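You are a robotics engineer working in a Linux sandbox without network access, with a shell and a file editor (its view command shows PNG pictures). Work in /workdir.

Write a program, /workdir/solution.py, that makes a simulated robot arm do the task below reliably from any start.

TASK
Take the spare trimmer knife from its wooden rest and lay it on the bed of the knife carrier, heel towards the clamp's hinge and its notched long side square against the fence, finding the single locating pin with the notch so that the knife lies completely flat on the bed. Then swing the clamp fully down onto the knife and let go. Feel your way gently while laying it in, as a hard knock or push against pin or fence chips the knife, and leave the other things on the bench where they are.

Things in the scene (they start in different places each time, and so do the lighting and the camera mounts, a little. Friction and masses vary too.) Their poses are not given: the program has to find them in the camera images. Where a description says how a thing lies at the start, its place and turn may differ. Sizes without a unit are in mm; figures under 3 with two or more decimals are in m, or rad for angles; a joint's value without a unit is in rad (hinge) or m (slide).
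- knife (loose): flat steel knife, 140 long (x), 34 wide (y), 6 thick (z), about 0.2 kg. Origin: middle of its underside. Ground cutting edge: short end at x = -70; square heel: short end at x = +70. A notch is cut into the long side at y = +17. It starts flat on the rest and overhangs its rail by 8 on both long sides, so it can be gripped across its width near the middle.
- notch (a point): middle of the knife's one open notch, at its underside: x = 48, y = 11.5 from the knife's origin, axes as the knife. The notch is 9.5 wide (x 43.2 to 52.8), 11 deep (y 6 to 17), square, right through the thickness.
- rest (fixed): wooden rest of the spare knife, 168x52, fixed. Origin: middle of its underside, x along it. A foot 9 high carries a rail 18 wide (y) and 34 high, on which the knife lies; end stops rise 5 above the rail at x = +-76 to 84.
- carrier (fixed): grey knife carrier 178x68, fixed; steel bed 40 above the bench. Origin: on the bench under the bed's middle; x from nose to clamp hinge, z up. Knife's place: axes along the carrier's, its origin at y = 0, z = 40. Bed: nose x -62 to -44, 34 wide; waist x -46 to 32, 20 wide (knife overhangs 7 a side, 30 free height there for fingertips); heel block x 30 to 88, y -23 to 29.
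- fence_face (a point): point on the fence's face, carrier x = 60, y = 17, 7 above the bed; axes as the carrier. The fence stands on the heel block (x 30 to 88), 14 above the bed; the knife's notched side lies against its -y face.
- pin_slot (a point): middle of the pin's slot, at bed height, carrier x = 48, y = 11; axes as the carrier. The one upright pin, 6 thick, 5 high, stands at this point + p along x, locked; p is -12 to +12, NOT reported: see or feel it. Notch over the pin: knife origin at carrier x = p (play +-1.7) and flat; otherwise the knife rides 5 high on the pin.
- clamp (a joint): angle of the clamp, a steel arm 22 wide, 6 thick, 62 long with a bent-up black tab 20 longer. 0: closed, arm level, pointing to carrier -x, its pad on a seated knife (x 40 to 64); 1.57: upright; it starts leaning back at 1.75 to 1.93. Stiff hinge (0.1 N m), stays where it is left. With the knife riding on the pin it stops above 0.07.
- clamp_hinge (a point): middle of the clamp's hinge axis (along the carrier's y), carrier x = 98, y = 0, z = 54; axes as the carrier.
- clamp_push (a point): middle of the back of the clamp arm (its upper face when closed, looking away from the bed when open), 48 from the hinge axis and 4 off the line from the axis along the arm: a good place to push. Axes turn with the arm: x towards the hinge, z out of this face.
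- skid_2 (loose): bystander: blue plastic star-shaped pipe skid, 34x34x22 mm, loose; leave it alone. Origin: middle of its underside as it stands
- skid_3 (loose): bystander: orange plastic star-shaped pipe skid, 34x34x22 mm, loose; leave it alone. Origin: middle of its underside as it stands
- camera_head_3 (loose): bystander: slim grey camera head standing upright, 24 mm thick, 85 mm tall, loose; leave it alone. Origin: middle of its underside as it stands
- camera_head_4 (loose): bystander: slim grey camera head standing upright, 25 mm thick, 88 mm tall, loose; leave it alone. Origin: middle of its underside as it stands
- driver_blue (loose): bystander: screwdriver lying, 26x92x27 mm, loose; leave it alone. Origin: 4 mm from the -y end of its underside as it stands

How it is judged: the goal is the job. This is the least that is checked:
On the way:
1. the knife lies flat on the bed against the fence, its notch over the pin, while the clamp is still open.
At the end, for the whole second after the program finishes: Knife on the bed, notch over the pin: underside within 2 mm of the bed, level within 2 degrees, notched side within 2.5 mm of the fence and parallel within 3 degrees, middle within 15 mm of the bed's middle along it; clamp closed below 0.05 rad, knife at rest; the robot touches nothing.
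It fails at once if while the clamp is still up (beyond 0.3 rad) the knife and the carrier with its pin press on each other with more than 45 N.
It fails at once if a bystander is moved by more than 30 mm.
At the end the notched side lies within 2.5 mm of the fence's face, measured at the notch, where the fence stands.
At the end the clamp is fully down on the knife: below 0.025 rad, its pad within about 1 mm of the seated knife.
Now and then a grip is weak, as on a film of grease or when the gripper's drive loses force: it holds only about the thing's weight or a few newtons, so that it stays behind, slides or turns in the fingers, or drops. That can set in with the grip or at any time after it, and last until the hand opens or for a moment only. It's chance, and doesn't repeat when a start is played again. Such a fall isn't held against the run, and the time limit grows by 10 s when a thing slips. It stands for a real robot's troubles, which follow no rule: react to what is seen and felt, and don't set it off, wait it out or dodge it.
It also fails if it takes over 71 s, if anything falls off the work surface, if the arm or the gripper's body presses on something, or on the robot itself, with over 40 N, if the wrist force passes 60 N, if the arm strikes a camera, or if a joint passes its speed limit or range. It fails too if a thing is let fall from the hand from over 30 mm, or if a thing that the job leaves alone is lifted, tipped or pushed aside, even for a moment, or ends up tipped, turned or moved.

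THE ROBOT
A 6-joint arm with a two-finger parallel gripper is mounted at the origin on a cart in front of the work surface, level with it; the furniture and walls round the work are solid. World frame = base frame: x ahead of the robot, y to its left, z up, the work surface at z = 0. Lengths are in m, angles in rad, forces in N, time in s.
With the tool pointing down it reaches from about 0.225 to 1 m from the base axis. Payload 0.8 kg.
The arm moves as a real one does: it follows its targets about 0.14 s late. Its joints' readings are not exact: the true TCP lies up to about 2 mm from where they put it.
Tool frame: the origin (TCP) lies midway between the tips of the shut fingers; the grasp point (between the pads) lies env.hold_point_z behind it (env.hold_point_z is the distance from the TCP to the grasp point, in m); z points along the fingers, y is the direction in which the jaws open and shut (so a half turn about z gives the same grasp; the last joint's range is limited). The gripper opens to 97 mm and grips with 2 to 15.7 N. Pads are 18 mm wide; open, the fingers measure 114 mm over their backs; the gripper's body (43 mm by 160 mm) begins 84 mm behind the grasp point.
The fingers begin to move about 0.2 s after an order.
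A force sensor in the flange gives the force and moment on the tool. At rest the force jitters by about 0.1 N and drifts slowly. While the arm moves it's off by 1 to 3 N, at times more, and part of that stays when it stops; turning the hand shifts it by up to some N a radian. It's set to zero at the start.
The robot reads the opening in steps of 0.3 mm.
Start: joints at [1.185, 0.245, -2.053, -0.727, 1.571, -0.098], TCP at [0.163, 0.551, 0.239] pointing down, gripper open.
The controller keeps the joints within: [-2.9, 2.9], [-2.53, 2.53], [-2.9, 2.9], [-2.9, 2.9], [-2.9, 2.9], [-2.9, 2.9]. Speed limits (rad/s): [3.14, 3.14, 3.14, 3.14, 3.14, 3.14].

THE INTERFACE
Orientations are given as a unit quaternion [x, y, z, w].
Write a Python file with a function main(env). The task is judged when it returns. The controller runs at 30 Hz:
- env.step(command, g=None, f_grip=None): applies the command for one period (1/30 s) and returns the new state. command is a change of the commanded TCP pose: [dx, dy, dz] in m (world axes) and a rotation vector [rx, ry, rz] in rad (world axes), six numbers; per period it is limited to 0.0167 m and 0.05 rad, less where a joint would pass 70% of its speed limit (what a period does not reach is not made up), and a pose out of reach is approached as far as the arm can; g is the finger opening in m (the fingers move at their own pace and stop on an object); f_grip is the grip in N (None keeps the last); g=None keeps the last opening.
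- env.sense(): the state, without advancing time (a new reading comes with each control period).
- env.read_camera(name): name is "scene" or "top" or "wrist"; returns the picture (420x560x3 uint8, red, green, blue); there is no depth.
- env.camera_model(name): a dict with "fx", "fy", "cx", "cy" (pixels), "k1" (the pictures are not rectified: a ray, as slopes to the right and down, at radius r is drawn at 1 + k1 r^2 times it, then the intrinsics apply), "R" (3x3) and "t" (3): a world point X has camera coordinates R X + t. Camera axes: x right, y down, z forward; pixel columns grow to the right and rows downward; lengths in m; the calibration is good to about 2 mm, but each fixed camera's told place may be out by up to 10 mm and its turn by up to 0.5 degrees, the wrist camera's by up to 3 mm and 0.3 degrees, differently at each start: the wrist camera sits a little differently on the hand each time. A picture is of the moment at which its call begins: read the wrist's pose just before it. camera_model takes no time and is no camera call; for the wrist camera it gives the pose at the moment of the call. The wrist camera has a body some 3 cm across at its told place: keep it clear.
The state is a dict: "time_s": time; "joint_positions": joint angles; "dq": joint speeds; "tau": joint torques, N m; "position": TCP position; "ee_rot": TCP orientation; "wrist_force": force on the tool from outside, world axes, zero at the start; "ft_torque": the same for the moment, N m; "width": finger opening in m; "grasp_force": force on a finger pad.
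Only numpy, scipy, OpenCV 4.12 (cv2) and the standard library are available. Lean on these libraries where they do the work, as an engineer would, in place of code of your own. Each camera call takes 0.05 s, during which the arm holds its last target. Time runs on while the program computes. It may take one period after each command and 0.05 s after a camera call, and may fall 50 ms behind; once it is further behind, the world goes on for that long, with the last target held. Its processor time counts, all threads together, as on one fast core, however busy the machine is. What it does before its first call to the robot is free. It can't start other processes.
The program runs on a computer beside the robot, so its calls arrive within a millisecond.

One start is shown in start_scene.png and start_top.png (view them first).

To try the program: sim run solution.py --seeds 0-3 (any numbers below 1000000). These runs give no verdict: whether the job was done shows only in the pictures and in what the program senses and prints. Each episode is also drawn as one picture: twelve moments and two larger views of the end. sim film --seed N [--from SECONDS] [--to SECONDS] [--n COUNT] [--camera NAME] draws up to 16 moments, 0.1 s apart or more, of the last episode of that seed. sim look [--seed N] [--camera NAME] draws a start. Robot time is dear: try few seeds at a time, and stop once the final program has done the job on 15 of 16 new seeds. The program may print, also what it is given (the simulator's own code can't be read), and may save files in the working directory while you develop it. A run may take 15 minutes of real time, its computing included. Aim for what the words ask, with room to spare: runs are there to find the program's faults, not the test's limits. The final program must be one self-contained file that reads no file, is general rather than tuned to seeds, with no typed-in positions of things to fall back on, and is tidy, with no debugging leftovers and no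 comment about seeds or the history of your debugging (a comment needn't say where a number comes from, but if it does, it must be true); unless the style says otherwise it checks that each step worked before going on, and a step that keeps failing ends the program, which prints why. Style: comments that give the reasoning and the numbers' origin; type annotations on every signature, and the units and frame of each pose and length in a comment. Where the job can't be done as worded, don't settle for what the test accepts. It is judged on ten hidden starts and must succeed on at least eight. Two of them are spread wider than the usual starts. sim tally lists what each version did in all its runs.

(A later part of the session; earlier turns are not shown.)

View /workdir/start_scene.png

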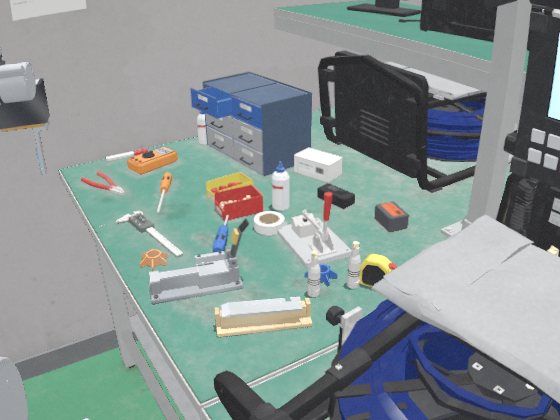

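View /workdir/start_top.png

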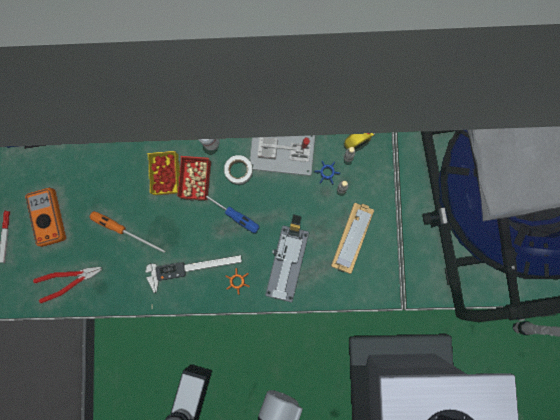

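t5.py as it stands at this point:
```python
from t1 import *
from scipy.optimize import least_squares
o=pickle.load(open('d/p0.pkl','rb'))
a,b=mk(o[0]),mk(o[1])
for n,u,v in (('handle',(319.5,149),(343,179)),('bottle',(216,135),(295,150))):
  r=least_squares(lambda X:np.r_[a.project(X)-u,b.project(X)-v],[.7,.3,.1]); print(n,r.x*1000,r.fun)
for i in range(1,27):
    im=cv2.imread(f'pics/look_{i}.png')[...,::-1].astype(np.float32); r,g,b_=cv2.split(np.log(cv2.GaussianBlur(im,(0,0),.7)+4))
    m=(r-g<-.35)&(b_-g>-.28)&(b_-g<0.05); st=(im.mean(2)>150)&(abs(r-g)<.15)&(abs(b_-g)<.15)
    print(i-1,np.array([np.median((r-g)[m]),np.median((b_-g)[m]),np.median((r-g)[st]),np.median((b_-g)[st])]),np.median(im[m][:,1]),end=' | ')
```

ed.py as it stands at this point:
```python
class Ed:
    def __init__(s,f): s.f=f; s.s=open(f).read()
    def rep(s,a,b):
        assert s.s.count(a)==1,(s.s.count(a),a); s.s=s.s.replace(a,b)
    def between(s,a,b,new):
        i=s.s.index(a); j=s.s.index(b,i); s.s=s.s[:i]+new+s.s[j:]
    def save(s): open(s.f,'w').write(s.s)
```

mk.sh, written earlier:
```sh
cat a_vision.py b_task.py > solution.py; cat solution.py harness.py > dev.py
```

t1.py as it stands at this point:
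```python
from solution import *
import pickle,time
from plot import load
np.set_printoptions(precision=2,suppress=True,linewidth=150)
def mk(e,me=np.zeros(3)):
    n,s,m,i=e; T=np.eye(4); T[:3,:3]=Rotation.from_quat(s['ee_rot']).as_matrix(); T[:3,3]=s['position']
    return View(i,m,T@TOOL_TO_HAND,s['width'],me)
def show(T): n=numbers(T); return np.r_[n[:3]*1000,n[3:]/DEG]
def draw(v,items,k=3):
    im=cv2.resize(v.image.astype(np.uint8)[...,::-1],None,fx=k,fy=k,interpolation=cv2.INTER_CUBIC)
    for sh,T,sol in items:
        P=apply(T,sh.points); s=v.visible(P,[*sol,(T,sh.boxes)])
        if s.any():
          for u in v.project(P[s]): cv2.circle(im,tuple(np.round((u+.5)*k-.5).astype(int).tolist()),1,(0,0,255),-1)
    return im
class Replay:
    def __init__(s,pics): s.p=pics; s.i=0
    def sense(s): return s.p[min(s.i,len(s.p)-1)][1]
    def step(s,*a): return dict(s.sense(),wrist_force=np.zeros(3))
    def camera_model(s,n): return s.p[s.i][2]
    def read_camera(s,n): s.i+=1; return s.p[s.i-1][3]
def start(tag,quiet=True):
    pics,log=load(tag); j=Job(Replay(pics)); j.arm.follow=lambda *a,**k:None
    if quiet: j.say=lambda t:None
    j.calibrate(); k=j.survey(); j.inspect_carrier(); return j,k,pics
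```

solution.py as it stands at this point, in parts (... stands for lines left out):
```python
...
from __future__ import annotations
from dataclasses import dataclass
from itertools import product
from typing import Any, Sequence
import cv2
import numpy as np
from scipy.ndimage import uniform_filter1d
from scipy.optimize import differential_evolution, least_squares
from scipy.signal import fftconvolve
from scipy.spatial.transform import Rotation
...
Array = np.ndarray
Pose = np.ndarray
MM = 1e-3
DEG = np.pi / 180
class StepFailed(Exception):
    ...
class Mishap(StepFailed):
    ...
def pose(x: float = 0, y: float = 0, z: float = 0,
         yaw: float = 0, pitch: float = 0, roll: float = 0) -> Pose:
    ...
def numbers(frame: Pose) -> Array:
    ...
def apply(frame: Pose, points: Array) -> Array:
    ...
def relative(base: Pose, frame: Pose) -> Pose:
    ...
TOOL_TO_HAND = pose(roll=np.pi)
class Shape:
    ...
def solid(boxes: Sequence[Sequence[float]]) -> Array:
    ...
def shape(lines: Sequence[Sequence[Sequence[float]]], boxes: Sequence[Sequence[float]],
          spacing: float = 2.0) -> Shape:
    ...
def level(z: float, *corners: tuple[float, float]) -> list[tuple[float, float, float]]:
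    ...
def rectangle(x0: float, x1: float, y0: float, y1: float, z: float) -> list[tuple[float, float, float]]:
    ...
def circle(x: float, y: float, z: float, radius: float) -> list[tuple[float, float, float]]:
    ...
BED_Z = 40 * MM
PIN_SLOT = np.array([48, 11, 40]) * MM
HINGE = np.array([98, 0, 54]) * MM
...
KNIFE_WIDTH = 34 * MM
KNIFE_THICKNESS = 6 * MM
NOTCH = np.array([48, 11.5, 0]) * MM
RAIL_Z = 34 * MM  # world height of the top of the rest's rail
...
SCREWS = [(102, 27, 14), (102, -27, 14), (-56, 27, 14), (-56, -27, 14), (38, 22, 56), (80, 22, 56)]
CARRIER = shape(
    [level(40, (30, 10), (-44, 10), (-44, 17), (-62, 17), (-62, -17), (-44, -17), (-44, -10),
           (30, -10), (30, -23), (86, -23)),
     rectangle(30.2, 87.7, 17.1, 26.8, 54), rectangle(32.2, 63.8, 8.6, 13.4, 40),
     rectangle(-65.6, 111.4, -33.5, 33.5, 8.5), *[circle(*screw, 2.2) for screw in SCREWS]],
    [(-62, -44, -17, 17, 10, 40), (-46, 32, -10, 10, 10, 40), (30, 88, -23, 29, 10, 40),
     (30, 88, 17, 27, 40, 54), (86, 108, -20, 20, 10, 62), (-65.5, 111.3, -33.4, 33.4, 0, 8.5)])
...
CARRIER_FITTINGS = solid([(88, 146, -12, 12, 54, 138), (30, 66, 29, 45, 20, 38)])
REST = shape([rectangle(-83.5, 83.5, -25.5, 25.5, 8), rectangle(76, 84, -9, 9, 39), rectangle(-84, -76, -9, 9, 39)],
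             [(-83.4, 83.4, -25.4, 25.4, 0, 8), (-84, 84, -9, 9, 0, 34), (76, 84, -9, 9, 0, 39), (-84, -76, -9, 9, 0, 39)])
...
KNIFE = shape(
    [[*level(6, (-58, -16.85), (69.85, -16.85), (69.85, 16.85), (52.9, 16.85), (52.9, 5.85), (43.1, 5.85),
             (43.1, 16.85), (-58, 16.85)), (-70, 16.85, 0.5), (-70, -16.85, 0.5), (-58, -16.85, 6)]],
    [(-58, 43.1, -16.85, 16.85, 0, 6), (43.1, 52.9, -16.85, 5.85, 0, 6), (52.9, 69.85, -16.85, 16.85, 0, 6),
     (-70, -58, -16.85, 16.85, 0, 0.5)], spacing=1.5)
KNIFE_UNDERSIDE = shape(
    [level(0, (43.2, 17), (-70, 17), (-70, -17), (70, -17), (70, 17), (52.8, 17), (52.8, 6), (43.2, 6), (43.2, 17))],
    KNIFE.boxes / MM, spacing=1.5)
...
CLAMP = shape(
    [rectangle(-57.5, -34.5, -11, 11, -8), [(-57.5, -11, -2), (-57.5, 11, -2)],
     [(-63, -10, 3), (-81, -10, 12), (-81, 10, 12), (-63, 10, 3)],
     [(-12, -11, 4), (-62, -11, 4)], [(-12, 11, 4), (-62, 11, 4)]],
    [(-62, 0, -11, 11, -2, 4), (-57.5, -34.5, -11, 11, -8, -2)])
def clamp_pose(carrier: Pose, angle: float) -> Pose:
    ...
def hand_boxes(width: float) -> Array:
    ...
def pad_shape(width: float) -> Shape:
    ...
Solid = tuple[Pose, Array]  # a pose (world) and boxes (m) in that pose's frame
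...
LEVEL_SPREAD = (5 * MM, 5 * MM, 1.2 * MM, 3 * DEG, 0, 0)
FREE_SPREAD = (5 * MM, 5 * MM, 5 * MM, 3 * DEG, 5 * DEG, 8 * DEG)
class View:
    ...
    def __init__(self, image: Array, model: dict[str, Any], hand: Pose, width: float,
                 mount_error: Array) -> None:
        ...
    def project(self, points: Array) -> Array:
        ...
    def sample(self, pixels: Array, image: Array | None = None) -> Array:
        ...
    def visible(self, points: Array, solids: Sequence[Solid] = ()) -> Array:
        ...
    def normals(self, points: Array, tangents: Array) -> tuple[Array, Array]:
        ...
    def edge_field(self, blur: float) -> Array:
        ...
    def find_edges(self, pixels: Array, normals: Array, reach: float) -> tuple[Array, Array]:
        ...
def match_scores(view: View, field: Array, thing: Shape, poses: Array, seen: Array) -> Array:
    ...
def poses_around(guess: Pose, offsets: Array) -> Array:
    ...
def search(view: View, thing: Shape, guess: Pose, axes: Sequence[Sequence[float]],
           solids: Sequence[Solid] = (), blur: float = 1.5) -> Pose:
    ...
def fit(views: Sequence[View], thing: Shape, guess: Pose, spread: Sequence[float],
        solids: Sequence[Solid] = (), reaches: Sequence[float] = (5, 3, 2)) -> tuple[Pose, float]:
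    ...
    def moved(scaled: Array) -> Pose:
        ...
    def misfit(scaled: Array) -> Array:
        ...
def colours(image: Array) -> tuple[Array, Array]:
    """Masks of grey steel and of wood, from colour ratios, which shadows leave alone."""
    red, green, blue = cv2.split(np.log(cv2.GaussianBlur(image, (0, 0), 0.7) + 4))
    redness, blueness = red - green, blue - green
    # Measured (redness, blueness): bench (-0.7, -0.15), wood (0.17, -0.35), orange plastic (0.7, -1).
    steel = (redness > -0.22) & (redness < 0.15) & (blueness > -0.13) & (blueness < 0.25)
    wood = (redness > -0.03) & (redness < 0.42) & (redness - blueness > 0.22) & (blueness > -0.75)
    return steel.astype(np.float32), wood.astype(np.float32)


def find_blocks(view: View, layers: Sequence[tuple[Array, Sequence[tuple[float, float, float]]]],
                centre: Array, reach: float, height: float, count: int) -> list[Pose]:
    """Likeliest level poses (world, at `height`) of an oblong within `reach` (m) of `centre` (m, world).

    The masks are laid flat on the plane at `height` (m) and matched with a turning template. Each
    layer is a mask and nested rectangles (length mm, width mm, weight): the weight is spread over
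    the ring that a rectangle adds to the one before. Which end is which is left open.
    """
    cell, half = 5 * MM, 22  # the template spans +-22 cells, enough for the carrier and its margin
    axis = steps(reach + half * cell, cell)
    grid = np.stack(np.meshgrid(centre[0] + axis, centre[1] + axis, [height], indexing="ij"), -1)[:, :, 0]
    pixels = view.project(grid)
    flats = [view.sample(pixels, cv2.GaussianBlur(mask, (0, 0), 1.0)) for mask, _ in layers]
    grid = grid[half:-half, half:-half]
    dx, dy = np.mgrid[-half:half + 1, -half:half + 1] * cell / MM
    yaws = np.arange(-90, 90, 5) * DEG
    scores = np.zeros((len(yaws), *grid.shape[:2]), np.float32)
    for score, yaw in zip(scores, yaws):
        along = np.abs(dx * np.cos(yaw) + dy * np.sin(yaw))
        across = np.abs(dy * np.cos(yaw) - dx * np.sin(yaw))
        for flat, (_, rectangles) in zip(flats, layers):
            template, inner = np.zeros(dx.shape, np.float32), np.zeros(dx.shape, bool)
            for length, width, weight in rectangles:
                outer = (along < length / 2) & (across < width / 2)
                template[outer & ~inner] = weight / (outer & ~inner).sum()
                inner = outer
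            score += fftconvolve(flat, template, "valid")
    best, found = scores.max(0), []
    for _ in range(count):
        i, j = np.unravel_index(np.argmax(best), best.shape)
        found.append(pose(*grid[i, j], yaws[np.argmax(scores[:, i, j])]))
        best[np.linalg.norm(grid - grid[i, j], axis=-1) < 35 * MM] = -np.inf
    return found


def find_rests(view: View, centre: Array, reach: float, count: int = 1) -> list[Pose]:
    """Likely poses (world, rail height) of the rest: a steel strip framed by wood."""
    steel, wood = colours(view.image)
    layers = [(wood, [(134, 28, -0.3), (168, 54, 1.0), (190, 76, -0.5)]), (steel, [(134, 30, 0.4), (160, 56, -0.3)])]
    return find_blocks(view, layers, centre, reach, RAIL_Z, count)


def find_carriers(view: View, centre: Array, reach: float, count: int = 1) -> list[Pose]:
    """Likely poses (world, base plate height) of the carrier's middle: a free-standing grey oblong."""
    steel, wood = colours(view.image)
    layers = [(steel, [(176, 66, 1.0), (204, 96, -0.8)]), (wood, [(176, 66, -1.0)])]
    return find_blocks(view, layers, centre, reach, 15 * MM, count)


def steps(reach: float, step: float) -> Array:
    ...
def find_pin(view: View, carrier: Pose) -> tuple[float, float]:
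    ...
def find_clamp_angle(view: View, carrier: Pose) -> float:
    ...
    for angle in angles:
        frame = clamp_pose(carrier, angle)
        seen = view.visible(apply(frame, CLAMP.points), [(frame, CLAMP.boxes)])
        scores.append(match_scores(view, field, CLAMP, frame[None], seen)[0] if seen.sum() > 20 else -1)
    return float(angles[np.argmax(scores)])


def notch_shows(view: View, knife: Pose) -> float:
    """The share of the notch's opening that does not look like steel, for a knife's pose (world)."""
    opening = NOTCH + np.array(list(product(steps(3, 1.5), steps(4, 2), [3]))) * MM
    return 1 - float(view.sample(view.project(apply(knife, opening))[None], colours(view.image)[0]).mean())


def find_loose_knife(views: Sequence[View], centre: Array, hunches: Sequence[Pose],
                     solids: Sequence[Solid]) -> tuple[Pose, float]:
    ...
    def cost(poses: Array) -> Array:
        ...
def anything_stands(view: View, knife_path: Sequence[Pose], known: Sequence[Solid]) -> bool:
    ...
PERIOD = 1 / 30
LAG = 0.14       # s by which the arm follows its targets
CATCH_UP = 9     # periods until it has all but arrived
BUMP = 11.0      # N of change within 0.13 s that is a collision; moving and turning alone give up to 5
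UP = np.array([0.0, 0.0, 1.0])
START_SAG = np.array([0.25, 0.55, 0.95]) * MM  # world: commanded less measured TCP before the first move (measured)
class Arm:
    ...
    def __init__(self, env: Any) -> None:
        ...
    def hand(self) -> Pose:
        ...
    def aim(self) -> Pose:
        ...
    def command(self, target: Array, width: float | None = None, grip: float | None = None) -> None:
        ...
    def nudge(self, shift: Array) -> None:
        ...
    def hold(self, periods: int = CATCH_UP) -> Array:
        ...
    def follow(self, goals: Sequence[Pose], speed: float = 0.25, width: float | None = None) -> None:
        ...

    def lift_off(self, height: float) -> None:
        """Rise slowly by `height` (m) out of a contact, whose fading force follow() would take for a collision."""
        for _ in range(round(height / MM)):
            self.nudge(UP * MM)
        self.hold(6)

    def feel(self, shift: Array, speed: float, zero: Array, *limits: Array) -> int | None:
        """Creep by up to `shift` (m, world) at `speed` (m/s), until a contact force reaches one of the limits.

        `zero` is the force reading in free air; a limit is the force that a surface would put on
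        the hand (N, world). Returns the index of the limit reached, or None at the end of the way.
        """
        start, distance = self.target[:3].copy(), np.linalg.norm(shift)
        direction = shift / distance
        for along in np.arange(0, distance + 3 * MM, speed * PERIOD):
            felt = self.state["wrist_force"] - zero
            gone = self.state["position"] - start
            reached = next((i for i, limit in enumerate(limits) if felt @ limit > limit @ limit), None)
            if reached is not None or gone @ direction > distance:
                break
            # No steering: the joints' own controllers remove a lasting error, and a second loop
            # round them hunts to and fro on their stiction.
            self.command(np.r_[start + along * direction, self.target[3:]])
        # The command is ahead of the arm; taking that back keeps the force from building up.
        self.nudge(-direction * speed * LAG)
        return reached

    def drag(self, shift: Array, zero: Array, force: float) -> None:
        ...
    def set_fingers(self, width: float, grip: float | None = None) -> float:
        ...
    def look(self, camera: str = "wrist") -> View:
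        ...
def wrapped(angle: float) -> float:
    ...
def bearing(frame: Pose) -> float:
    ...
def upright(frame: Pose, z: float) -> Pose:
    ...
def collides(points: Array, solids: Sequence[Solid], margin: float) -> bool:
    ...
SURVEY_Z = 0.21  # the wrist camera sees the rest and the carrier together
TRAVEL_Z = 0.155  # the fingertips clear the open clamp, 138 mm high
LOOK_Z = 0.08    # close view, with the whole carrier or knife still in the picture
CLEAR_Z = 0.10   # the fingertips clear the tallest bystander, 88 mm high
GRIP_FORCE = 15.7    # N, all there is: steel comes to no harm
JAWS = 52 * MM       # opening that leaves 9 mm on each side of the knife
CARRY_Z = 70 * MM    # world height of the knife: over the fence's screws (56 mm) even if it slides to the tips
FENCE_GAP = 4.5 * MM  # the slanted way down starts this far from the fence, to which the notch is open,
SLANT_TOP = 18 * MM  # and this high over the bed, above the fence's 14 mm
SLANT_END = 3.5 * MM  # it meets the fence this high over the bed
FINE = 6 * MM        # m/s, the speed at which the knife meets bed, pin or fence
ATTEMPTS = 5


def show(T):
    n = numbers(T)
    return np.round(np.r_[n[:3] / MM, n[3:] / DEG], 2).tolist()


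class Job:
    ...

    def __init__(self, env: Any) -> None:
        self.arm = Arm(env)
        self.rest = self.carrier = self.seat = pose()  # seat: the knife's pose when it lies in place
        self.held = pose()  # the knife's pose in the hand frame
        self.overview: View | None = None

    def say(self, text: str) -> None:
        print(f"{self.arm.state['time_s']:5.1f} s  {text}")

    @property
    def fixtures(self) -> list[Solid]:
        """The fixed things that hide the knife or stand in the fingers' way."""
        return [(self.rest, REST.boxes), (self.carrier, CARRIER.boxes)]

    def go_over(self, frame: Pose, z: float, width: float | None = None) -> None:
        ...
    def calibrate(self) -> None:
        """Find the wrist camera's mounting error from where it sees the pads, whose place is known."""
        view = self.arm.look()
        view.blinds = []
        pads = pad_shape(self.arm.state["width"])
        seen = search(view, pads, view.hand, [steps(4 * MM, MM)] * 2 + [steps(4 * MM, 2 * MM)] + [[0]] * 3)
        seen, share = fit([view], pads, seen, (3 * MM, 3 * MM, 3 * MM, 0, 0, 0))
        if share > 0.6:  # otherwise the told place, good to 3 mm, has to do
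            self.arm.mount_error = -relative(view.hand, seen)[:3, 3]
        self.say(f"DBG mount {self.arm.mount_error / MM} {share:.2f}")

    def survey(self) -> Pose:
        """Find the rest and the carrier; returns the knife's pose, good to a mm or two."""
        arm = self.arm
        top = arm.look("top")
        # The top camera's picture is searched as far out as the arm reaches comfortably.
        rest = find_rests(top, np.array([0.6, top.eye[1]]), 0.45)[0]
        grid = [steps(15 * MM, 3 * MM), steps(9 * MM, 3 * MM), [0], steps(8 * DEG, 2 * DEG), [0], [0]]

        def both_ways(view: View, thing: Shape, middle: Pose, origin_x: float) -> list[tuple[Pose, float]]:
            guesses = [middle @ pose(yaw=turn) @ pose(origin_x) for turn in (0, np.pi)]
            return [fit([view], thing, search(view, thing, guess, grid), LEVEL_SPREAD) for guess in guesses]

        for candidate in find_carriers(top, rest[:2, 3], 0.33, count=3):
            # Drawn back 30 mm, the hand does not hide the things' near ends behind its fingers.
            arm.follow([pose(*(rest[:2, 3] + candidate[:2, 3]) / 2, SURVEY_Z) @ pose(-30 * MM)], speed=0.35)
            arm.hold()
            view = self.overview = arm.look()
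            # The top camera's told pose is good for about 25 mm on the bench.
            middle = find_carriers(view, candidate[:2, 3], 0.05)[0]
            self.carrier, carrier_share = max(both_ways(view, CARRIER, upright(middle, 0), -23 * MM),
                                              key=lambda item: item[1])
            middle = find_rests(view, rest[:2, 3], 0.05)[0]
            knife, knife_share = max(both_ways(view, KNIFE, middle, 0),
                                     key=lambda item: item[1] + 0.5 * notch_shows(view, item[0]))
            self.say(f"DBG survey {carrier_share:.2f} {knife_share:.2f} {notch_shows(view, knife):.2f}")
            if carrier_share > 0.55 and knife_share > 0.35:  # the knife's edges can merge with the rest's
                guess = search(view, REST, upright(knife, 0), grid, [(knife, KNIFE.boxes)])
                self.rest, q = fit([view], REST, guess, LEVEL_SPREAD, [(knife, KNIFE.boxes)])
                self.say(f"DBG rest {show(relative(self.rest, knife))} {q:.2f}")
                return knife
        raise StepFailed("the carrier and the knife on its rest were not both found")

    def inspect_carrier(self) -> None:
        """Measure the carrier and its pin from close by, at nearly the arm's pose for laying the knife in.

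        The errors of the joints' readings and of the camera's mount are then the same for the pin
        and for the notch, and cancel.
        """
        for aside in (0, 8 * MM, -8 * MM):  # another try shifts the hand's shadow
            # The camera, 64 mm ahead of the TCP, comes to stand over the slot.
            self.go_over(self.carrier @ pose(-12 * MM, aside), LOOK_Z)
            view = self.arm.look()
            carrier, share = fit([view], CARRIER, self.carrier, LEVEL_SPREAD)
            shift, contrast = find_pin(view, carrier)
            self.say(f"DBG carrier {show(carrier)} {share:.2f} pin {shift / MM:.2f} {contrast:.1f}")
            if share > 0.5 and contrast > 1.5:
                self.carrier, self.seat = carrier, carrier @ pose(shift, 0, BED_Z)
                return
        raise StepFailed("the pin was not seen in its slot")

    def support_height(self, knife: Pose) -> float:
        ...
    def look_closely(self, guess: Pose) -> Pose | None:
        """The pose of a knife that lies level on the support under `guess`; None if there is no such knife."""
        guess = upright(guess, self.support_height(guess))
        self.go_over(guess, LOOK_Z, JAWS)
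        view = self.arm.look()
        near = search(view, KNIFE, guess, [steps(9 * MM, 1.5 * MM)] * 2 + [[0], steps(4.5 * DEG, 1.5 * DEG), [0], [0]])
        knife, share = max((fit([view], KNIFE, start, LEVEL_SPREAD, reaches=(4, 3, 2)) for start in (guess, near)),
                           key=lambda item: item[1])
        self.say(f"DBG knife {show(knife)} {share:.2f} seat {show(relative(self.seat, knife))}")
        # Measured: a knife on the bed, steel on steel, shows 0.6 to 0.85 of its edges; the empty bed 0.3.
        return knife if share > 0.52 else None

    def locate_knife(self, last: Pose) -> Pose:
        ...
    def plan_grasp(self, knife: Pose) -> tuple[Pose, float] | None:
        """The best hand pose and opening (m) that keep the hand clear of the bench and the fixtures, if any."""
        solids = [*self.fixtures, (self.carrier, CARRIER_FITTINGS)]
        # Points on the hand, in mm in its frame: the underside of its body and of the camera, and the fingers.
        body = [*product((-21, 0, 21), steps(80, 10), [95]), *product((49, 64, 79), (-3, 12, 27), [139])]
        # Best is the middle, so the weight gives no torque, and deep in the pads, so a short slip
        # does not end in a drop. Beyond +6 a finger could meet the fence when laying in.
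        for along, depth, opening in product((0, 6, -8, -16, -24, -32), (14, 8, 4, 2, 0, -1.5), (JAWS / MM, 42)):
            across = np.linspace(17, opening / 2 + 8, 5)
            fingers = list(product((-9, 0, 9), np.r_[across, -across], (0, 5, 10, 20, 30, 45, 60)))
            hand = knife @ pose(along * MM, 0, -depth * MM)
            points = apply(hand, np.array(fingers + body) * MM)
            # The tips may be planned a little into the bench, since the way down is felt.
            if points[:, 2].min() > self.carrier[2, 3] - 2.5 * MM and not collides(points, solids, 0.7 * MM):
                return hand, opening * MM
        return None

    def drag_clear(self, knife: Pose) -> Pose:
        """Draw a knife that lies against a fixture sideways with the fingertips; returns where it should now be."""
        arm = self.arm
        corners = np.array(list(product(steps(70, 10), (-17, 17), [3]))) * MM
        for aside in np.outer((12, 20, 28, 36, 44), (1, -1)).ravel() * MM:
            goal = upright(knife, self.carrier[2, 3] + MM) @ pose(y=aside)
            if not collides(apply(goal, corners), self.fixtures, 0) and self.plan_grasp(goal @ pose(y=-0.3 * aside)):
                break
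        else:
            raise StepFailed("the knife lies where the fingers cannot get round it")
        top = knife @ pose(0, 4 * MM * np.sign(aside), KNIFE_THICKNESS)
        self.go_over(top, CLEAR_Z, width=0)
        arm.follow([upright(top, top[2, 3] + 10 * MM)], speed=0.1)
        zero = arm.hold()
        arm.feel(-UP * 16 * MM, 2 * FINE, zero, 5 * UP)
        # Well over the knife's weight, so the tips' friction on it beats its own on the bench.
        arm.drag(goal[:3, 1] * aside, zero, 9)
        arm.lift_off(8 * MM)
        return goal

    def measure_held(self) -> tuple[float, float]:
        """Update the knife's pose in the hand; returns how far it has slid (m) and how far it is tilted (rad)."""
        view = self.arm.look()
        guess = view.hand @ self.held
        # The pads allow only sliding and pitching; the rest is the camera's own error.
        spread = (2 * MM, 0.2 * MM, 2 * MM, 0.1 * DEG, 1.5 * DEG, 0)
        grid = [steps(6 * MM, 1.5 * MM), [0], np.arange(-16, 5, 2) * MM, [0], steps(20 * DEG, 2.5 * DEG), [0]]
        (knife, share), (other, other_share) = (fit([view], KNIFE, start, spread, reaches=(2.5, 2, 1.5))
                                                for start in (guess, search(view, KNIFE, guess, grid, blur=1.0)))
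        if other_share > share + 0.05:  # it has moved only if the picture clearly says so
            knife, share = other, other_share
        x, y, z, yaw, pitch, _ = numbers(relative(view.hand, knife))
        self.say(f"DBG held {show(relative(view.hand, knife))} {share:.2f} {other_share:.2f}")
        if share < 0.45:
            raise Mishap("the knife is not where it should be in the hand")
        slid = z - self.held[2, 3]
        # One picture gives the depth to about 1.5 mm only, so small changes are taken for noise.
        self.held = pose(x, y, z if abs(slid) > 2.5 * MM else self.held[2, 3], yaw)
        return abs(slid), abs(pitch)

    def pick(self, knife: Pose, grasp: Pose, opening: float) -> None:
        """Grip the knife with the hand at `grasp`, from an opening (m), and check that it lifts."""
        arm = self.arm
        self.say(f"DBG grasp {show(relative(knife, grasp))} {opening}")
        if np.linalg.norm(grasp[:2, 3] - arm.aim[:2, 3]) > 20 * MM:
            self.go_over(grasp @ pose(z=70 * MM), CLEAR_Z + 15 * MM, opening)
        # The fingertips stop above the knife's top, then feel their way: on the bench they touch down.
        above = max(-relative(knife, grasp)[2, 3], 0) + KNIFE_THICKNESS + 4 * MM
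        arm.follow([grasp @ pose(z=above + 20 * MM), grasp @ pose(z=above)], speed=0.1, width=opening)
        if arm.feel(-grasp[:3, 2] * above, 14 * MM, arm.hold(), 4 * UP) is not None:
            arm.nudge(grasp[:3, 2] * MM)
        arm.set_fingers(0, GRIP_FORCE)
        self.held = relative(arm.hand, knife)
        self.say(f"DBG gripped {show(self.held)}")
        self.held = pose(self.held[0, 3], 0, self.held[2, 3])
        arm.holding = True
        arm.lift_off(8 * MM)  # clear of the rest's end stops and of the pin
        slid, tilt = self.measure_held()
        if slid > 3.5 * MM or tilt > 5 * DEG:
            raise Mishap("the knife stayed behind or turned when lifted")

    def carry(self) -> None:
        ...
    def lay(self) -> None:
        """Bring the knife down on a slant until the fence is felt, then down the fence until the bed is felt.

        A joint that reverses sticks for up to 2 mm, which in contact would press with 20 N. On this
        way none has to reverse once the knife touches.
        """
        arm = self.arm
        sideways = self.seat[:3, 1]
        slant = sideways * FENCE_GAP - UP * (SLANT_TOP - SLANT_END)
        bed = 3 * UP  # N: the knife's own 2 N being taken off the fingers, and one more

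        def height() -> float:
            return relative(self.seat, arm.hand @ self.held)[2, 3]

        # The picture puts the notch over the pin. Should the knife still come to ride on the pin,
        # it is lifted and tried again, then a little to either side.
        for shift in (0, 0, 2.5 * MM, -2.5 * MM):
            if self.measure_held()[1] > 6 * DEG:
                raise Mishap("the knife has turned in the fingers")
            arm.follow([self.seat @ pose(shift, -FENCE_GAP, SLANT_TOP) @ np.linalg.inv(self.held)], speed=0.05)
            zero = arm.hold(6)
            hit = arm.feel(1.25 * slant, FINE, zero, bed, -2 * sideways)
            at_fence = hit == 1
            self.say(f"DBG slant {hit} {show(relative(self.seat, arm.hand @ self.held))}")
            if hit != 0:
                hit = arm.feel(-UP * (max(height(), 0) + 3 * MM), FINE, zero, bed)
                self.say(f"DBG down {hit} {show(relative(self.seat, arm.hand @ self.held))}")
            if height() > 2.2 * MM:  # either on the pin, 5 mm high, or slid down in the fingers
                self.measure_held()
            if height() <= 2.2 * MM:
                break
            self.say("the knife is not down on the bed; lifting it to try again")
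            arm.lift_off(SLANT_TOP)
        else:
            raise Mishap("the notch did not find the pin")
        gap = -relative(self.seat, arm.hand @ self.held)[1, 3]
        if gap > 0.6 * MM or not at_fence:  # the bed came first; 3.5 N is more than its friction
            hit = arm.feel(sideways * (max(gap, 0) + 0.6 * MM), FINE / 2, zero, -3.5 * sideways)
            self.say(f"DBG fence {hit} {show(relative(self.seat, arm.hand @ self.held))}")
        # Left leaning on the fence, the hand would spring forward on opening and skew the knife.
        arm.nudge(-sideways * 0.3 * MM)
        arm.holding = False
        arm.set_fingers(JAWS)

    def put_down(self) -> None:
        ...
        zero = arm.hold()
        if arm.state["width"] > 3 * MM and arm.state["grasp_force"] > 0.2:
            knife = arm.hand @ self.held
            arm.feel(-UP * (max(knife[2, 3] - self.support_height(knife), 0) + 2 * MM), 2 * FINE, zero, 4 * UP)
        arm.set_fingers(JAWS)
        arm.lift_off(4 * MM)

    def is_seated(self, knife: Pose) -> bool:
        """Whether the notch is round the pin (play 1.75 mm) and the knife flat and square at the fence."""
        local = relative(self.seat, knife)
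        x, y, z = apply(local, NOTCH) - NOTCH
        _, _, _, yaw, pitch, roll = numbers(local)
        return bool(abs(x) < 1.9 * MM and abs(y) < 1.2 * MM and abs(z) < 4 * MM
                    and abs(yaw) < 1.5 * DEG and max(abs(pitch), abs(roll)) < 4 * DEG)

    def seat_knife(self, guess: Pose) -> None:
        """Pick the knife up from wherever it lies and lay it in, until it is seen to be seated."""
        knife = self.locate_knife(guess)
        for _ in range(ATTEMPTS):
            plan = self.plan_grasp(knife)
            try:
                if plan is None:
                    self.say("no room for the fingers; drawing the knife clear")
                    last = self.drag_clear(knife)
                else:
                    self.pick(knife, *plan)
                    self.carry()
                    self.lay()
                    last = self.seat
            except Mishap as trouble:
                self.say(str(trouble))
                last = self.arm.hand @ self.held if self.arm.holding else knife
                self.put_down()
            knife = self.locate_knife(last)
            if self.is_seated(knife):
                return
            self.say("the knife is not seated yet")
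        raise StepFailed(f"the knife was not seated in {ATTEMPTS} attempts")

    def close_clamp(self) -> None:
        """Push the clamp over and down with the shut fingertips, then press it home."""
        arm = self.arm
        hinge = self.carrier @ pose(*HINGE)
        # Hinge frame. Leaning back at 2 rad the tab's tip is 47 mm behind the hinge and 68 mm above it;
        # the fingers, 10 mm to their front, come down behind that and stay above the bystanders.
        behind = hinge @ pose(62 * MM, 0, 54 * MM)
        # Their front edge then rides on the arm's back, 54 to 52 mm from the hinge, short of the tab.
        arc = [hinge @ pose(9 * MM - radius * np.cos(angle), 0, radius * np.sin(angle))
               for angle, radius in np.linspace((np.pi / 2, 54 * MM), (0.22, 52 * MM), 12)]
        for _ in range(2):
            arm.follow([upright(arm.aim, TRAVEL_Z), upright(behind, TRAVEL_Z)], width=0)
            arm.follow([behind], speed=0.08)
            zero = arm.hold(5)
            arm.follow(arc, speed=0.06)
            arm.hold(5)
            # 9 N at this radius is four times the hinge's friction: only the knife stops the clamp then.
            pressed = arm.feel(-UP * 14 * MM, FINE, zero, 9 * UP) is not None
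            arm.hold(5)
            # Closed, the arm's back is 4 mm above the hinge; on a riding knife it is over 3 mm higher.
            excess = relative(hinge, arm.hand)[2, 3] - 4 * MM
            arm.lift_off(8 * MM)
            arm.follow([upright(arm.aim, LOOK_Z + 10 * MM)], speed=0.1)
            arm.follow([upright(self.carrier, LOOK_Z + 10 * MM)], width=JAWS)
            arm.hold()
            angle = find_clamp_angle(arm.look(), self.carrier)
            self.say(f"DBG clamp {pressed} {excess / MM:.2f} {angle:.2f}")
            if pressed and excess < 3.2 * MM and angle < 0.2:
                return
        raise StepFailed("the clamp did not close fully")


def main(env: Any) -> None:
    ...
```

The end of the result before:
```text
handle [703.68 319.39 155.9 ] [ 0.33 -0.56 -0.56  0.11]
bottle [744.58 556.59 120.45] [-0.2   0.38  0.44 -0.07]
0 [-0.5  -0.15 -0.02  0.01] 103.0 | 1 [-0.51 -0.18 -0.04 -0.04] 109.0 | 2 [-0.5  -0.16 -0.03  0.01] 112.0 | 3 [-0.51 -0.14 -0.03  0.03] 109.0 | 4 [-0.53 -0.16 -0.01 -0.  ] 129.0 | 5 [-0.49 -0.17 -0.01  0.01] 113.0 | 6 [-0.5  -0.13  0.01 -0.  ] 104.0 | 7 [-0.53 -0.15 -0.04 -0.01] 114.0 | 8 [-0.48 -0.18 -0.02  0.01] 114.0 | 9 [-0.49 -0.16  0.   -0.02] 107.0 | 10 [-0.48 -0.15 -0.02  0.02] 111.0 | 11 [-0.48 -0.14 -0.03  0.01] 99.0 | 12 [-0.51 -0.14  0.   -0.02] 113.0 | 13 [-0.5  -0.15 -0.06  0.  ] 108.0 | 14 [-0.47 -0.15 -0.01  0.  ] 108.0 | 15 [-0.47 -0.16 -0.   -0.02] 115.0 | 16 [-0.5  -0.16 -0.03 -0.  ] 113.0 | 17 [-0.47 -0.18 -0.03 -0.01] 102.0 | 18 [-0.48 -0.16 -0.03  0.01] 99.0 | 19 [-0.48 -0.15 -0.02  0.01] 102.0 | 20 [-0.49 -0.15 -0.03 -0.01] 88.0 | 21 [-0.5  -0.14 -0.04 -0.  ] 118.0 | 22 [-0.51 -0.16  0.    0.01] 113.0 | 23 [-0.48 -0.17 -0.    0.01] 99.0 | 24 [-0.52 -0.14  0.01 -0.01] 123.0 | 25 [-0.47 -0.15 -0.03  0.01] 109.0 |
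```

```bash
cd /workdir; cat > t5.py <<'E'
from t1 import *
import glob
for f in sorted(glob.glob('d/[0-9]*.pkl')):
    tag=f[2:-4]; j,k,pics=start(tag); _,log=load(tag); H=np.linalg.inv(j.carrier@pose(*HINGE))
    P=apply(H,np.array([l[3]['position'] for l in log])); G=np.array([l[3]['grasp_force'] for l in log]); W=np.array([l[3]['width'] for l in log]);F=np.array([l[3]['wrist_force'] for l in log])
    m=np.where((W<.002)&(P[:,0]>.058)&(P[:,2]<.058))[0]
    if len(m)==0: continue
    i=m[-1]; d=np.linalg.norm(F[i:]-F[i],axis=1); c=i+np.argmax(G[i:]>0.3); e=i+np.argmax(P[i:,2]<.012)
    v=j.overview; q=v.sample(v.project(apply(j.rest,np.array([[x,y,8] for x in(-60,0,60) for y in (-23,23)])*MM))[None])[0]; q=np.log(q+4)
    print(tag,P[c]*1e3,d[:e-i].max().round(1),'wood',np.median(q[:,0]-q[:,1]).round(2),np.median(q[:,2]-q[:,1]).round(2))
E
python3 t5.py
```

```text
04794 [48.66 -3.13 50.35] 3.9 wood 0.08 -0.25
07060 [45.27 -2.49 50.89] 3.7 wood 0.04 -0.16
10184 [44.8  -1.42 52.46] 4.4 wood 0.13 -0.2
16621 [48.35 -3.68 49.76] 3.3 wood 0.19 -0.31
17359 [46.5  -2.18 52.17] 4.6 wood 0.14 -0.32
18374 [43.03 -1.93 51.44] 4.1 wood 0.08 -0.18
20249 [36.38 -1.06 53.03] 4.3 wood 0.08 -0.17
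21687 [40.96 -1.68 52.09] 4.2 wood 0.05 -0.15
24567 [45.89 -2.13 51.16] 3.1 wood 0.06 -0.28
26883 [45.19 -2.59 52.05] 4.0 wood 0.05 -0.12
36718 [36.71 -1.38 53.1 ] 4.7 wood 0.13 -0.17
71759 [46.63 -2.83 50.84] 3.6 wood 0.11 -0.24
74300 [40.56 -1.62 52.49] 4.3 wood 0.16 -0.35
77105 [47.35 -2.92 50.44] 3.4 wood 0.05 -0.17
85245 [47.46 -2.32 51.11] 4.6 wood 0.06 -0.15
90166 [44.85 -3.17 51.24] 3.5 wood 0.04 -0.17
95723 [40.83 -2.91 52.42] 2.5 wood 0.1 -0.15
```

```bash
cd /workdir; python3 - <<'E'
from ed import *
import re
e=Ed('a_vision.py')
e.between("    # Measured (redness, blueness)","    return steel.astype",'''    # Measured (redness, blueness): bench (-0.5, -0.15), steel (0, 0), wood (0.04 to 0.2, -0.12 to -0.35).
    wood = (redness > -0.03) & (redness < 0.42) & (redness - blueness > 0.15) & (blueness > -0.75)
    steel = (redness > -0.22) & (redness < 0.15) & (blueness > -0.13) & (blueness < 0.25) & ~wood
''')
e.rep("""        best[np.linalg.norm(grid - grid[i, j], axis=-1) < 35 * MM] = -np.inf
""","""        # Rule out the same thing shifted along itself, but not a neighbour alongside.
        local = apply(np.linalg.inv(found[-1]), grid)
        best[(np.abs(local[..., 0]) < 80 * MM) & (np.abs(local[..., 1]) < 30 * MM)] = -np.inf
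""")
e.between("def find_rests(","def find_carriers",'''def find_rest(view: View, centre: Array, reach: float) -> Pose:
    """Likeliest pose (world, at the rail's height) of the rest, a steel strip framed by wood; see find_blocks."""
    steel, wood = colours(view.image)
    layers = [(wood, [(134, 28, -0.3), (168, 54, 1.0), (190, 76, -0.5)]),
              (steel, [(134, 30, 0.4), (160, 56, -0.3)])]
    return find_blocks(view, layers, centre, reach, RAIL_Z, 1)[0]


''')
e.rep("""reach: float, count: int = 1) -> list[Pose]:
    \"\"\"Likely poses (world, base plate height) of the carrier's middle: a free-standing grey oblong.\"\"\"""","""reach: float, count: int) -> list[Pose]:
    \"\"\"Likely poses (world) of the middle of the carrier's base, a free-standing grey oblong; see find_blocks.\"\"\"""")
e.save()
e=Ed('b_task.py')
e.between("    def survey(","    def inspect_carrier",'''    def survey(self) -> Pose:
        """Find the rest and the carrier; returns the knife's pose, good to a mm or two."""
        arm = self.arm
        top = arm.look("top")
        # The search covers the arm's reach, 0.225 to 1 m, abreast of the top camera.
        rest = find_rest(top, np.array([0.6, top.eye[1]]), 0.45)[:2, 3]
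        grid = [steps(15 * MM, 3 * MM), steps(9 * MM, 3 * MM), [0], steps(8 * DEG, 2 * DEG), [0], [0]]

        def both_ways(view: View, thing: Shape, middle: Pose, origin_x: float) -> list[tuple[Pose, float]]:
            """Fits with either end ahead; `origin_x` (m) is the thing's origin, counted from its middle."""
            guesses = [middle @ pose(yaw=turn) @ pose(origin_x) for turn in (0, np.pi)]
            return [fit([view], thing, search(view, thing, guess, grid), LEVEL_SPREAD) for guess in guesses]

        # The shelf may hide part of a thing from the top camera, so that only chooses where to look from.
        for neighbour in find_carriers(top, rest, 0.3, 3):
            between = rest + np.clip((neighbour[:2, 3] - rest) / 2, -0.12, 0.12)
            # Drawn back 30 mm, the hand does not hide the things' near ends behind its fingers.
            arm.follow([pose(*between, SURVEY_Z) @ pose(-30 * MM)], speed=0.35)
            arm.hold()
            view = self.overview = arm.look()
            knife, share = max(both_ways(view, KNIFE, find_rest(view, rest, 0.12), 0),
                               key=lambda item: item[1] + 0.5 * notch_shows(view, item[0]))
            if share < 0.35:  # a low bar, since from here the knife's edges can merge with the rest's
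                continue
            hidden = [(knife, KNIFE.boxes)]
            guess = search(view, REST, upright(knife, 0), grid, hidden)
            self.rest, _ = fit([view], REST, guess, LEVEL_SPREAD, hidden)
            for middle in find_carriers(view, between, 0.22, 4):
                self.carrier, share = max(both_ways(view, CARRIER, upright(middle, 0), -23 * MM),
                                          key=lambda item: item[1])
                if share > 0.6:  # measured: 0.8 to 0.9 for the carrier, under 0.5 the wrong way round
                    return knife
        raise StepFailed("the carrier and the knife on its rest were not both found")

''')
e.rep("self.go_over(self.carrier @ pose(-12 * MM, aside), LOOK_Z)","self.go_over(self.carrier @ pose(-12 * MM, aside), LOOK_Z, JAWS)")
e.rep("""self.carrier, self.seat = carrier, carrier @ pose(shift, 0, BED_Z)
""","""self.carrier, self.seat = carrier, carrier @ pose(shift, 0, BED_Z)
                self.say(f"the pin stands {shift / MM:+.1f} mm from the middle of its slot")
""")
e.rep("""        knife, share = max((fit([view], KNIFE, start, LEVEL_SPREAD, reaches=(4, 3, 2)) for start in (guess, near)),
                           key=lambda item: item[1])
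""","""        knife, share = refit(view, guess, near, LEVEL_SPREAD)
""")
e.between("        (knife, share), (other, other_share) =","        x, y, z, yaw, pitch","        knife, share = refit(view, guess, search(view, KNIFE, guess, grid, blur=1.0), spread)\n")
e.rep('''def notch_shows(''','''def refit(view: View, expected: Pose, rival: Pose, spread: Sequence[float]) -> tuple[Pose, float]:
    """Fit the knife near its expected pose (world), or near a rival pose if that is clearly better.

    On the carrier it is steel on steel among many parallel edges, so the fits look only close by.
    """
    first, second = (fit([view], KNIFE, start, spread, reaches=(2.5, 2, 1.5)) for start in (expected, rival))
    return second if second[1] > first[1] + 0.05 else first


def notch_shows(''')
e.rep("opening / 2 + 8, 5)","opening / 2 + 9, 5)")
e.rep("collides(points, solids, 0.7 * MM)","collides(points, solids, MM)")
e.rep("""        if arm.feel(-grasp[:3, 2] * above, 14 * MM, arm.hold(), 4 * UP) is not None:
""","""        speed = 14 * MM if grasp[2, 3] > 12 * MM else 4 * MM  # the bench is stiff: 2 N for each mm/s (measured)
        if arm.feel(-grasp[:3, 2] * above, speed, arm.hold(), 4 * UP) is not None:
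""")
e.rep("arm.feel(-UP * 16 * MM, 2 * FINE, zero, 5 * UP)","arm.feel(-UP * 16 * MM, FINE, zero, 5 * UP)")
e.rep("""        arm.nudge(-sideways * 0.3 * MM)
        arm.holding = False
""","""        arm.nudge(-sideways * 0.5 * MM)
        arm.hold(5)
        arm.holding = False
""")
e.between("    def is_seated","    def close_clamp",'''    def is_seated(self, knife: Pose) -> bool:
        """Whether a knife that was felt flat on the bed is seen to have stayed there, square at the fence."""
        local = relative(self.seat, knife)
        x, y, _ = apply(local, NOTCH) - NOTCH
        askew = numbers(local)[3]
        self.say(f"notch {x / MM:+.1f} mm from the pin, {-y / MM:+.1f} mm from the fence, askew {askew / DEG:+.1f} deg")
        # Along the bed: 1.75 mm of play, and up to 2 mm by which the nose's end passes for the cutting edge.
        return bool(abs(x) < 3.75 * MM and abs(y) < 1.2 * MM and abs(askew) < 1.5 * DEG)

    def seat_knife(self, guess: Pose) -> None:
        """Pick the knife up from wherever it lies and lay it in, until it is felt and seen to be seated."""
        knife = self.locate_knife(guess)
        for _ in range(ATTEMPTS):
            plan, laid = self.plan_grasp(knife), False
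            try:
                if plan is None:
                    self.say("no room for the fingers; drawing the knife clear")
                    last = self.drag_clear(knife)
                else:
                    self.pick(knife, *plan)
                    self.carry()
                    self.lay()
                    last, laid = self.seat, True
            except Mishap as trouble:
                self.say(str(trouble))
                last = self.arm.hand @ self.held if self.arm.holding else knife
                self.put_down()
            knife = self.locate_knife(last)
            if laid and self.is_seated(knife):
                return
        raise StepFailed(f"the knife was not seated in {ATTEMPTS} attempts")

''')
e.rep("""        # Hinge frame. Leaning back at 2 rad the tab's tip is 47 mm behind the hinge and 68 mm above it;
        # the fingers, 10 mm to their front, come down behind that and stay above the bystanders.
        behind = hinge @ pose(62 * MM, 0, 54 * MM)
""","""        # Hinge frame. Leaning back furthest, the tab's tip is 40 mm behind the hinge and 71 mm above it.
        # The fingers, 9 mm to their front, come down 9 mm behind that, and stay above the bystanders.
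        behind = hinge @ pose(58 * MM, 0, 54 * MM)
""")
e.rep("""            self.say(f"DBG clamp {pressed} {excess / MM:.2f} {angle:.2f}")
""","""            self.say(f"clamp {'pressed home' if pressed else 'not stopped'} {excess / MM:+.1f} mm from the height "
                     f"expected, seen at {angle:.2f} rad")
""")
e.rep("""        slid = z - self.held[2, 3]
""","""        slid = z - self.held[2, 3]
        if abs(slid) > 2.5 * MM:
            self.say(f"the knife has slid {slid / MM:+.1f} mm in the fingers")
""")
e.rep("""        self.held = pose(x, y, z if abs(slid) > 2.5 * MM else self.held[2, 3], yaw)
""","""        self.held = pose(x, y, z, yaw)
""")
e.rep("""        # One picture gives the depth to about 1.5 mm only, so small changes are taken for noise.
""","""        else:  # one picture gives the depth to about 1.5 mm only, so this is noise
            z = self.held[2, 3]
""")
e.between("def show(T)","class Job","")
e.s=re.sub(r'^ *self\.say\(f"DBG.*\n','',e.s,flags=re.M)
e.rep("""            hit = arm.feel(1.25 * slant, FINE, zero, bed, -2 * sideways)
            at_fence = hit == 1
            if hit != 0:
                hit = arm.feel(""","""            first = arm.feel(1.25 * slant, FINE, zero, bed, fence)
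            if first is not bed:
                arm.feel(""")
e.rep("""        bed = 3 * UP  # N: the knife's own 2 N being taken off the fingers, and one more
""","""        bed = 3 * UP  # N: the knife's own 2 N being taken off the fingers, and one more
        fence = -2 * sideways  # N: four times the sensor's noise at this speed
""")
e.rep("if gap > 0.6 * MM or not at_fence:  # the bed came first; 3.5 N is more than its friction\n            hit = arm.feel(","if gap > 0.6 * MM or first is not fence:  # the bed came first; 3.5 N is more than its friction\n            arm.feel(")
e.rep("*limits: Array) -> int | None:","*limits: Array) -> Array | None:")
e.rep("Returns the index of the limit reached","Returns the limit that was reached")
e.rep("next((i for i, limit in enumerate(limits) if","next((limit for limit in limits if")
e.rep("""        self.held = relative(arm.hand, knife)
        self.held = pose(self.held[0, 3], 0, self.held[2, 3])
""","""        x, _, z = relative(arm.hand, knife)[:3, 3]
        self.held = pose(x, 0, z)  # the fingers have centred and squared it
""")
e.rep("        def height() -> float:\n","        def height() -> float:\n            \"\"\"The knife's height (m) over the bed.\"\"\"\n")
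e.rep("""    def say(self, text: str) -> None:
""","""    def say(self, text: str) -> None:
        \"\"\"Report progress.\"\"\"
""")
e.rep("""        if share > 0.6:  # otherwise the told place, good to 3 mm, has to do
            self.arm.mount_error = -relative(view.hand, seen)[:3, 3]
""","""        if share > 0.6:
            self.arm.mount_error = -relative(view.hand, seen)[:3, 3]
        else:
            self.say("the pads were not made out; going on with the camera's told place, good to 3 mm")
""")
e.save()
E
sh mk.sh; grep -n DBG solution.py; awk 'length>120{print FILENAME": "FNR}' solution.py
sed -i 's/^def start(tag,quiet=True):/def start(tag,quiet=True,edit=None):/; s/pics,log=load(tag); j=Job/pics,log=load(tag); pics=edit(pics) if edit else pics; j=Job/' t1.py
cat > t5.py <<'E'
# offline stress: hide the far part of the bench from the top camera, change exposure and tint
from t1 import *
import glob
rng=np.random.default_rng(0)
for f in sorted(glob.glob('d/[0-9]*.pkl')):
    tag=f[2:-4]; t=time.process_time(); j0,k0,pics=start(tag); t=time.process_time()-t; out=[]
    for cut,gain in ((-.01,1),(None,.55),(None,1.3)):
        def edit(p):
            p=list(p); g=gain*(1+rng.uniform(-.05,.05,3)*(gain!=1))
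            for i in range(4):
                im=np.clip(p[i][3]*g,0,255).astype(np.uint8)
                if i==1 and cut is not None: im[:int(mk(p[1]).project((j0.carrier if j0.carrier[0,3]>k0[0,3] else k0)[:3,3]+[cut,0,0])[1])]=70
                p[i]=(*p[i][:3],im)
            return p
        try:
            j,k,_=start(tag,edit=edit); out.append('%.1f/%.1f'%(np.linalg.norm((j.seat-j0.seat)[:2,3])*1e3,np.linalg.norm((k@pose(.05)-k0@pose(.05))[:2,3])*1e3))
        except Exception as ex: out.append(repr(ex))
    print(tag,round(t,2),out)
E
python3 t5.py
```

```text
solution.py: 140
solution.py: 494
solution.py: 917
04794 0.86 ['0.0/0.0', '0.1/0.0', '0.0/0.2']
07060 0.87 ['0.0/0.0', '0.0/0.0', '0.0/0.5']
10184 0.73 ['0.0/0.0', '0.1/0.0', '0.1/0.2']
16621 0.88 ['0.0/0.0', '0.1/0.0', '0.0/0.2']
17359 0.78 ['0.0/0.0', '0.0/0.0', '0.0/0.2']
18374 0.79 ['0.0/0.0', '0.0/0.0', '0.0/0.2']
20249 0.82 ['0.0/0.0', '0.0/0.0', '0.0/0.2']
21687 0.87 ['0.0/0.0', '0.0/0.0', '0.1/0.3']
24567 0.9 ["StepFailed('the pin was not seen in its slot')", '0.0/0.0', '0.0/4.0']
26883 0.87 ['0.0/0.0', '0.0/0.0', '0.1/0.3']
36718 0.81 ['0.0/0.0', '0.0/0.0', '0.0/0.4']
71759 0.76 ['0.0/0.0', '0.0/0.0', '0.0/0.1']
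74300 0.94 ['0.0/0.0', '0.0/0.0', '0.0/0.2']
77105 0.86 ['0.0/0.0', '0.0/0.0', '0.0/0.3']
85245 0.87 ['0.0/0.0', '0.1/0.0', '0.1/0.2']
90166 0.82 ['0.0/0.0', '0.0/0.0', '0.0/0.4']
95723 1.21 ['0.0/0.0', '0.0/0.0', '0.0/0.1']
```

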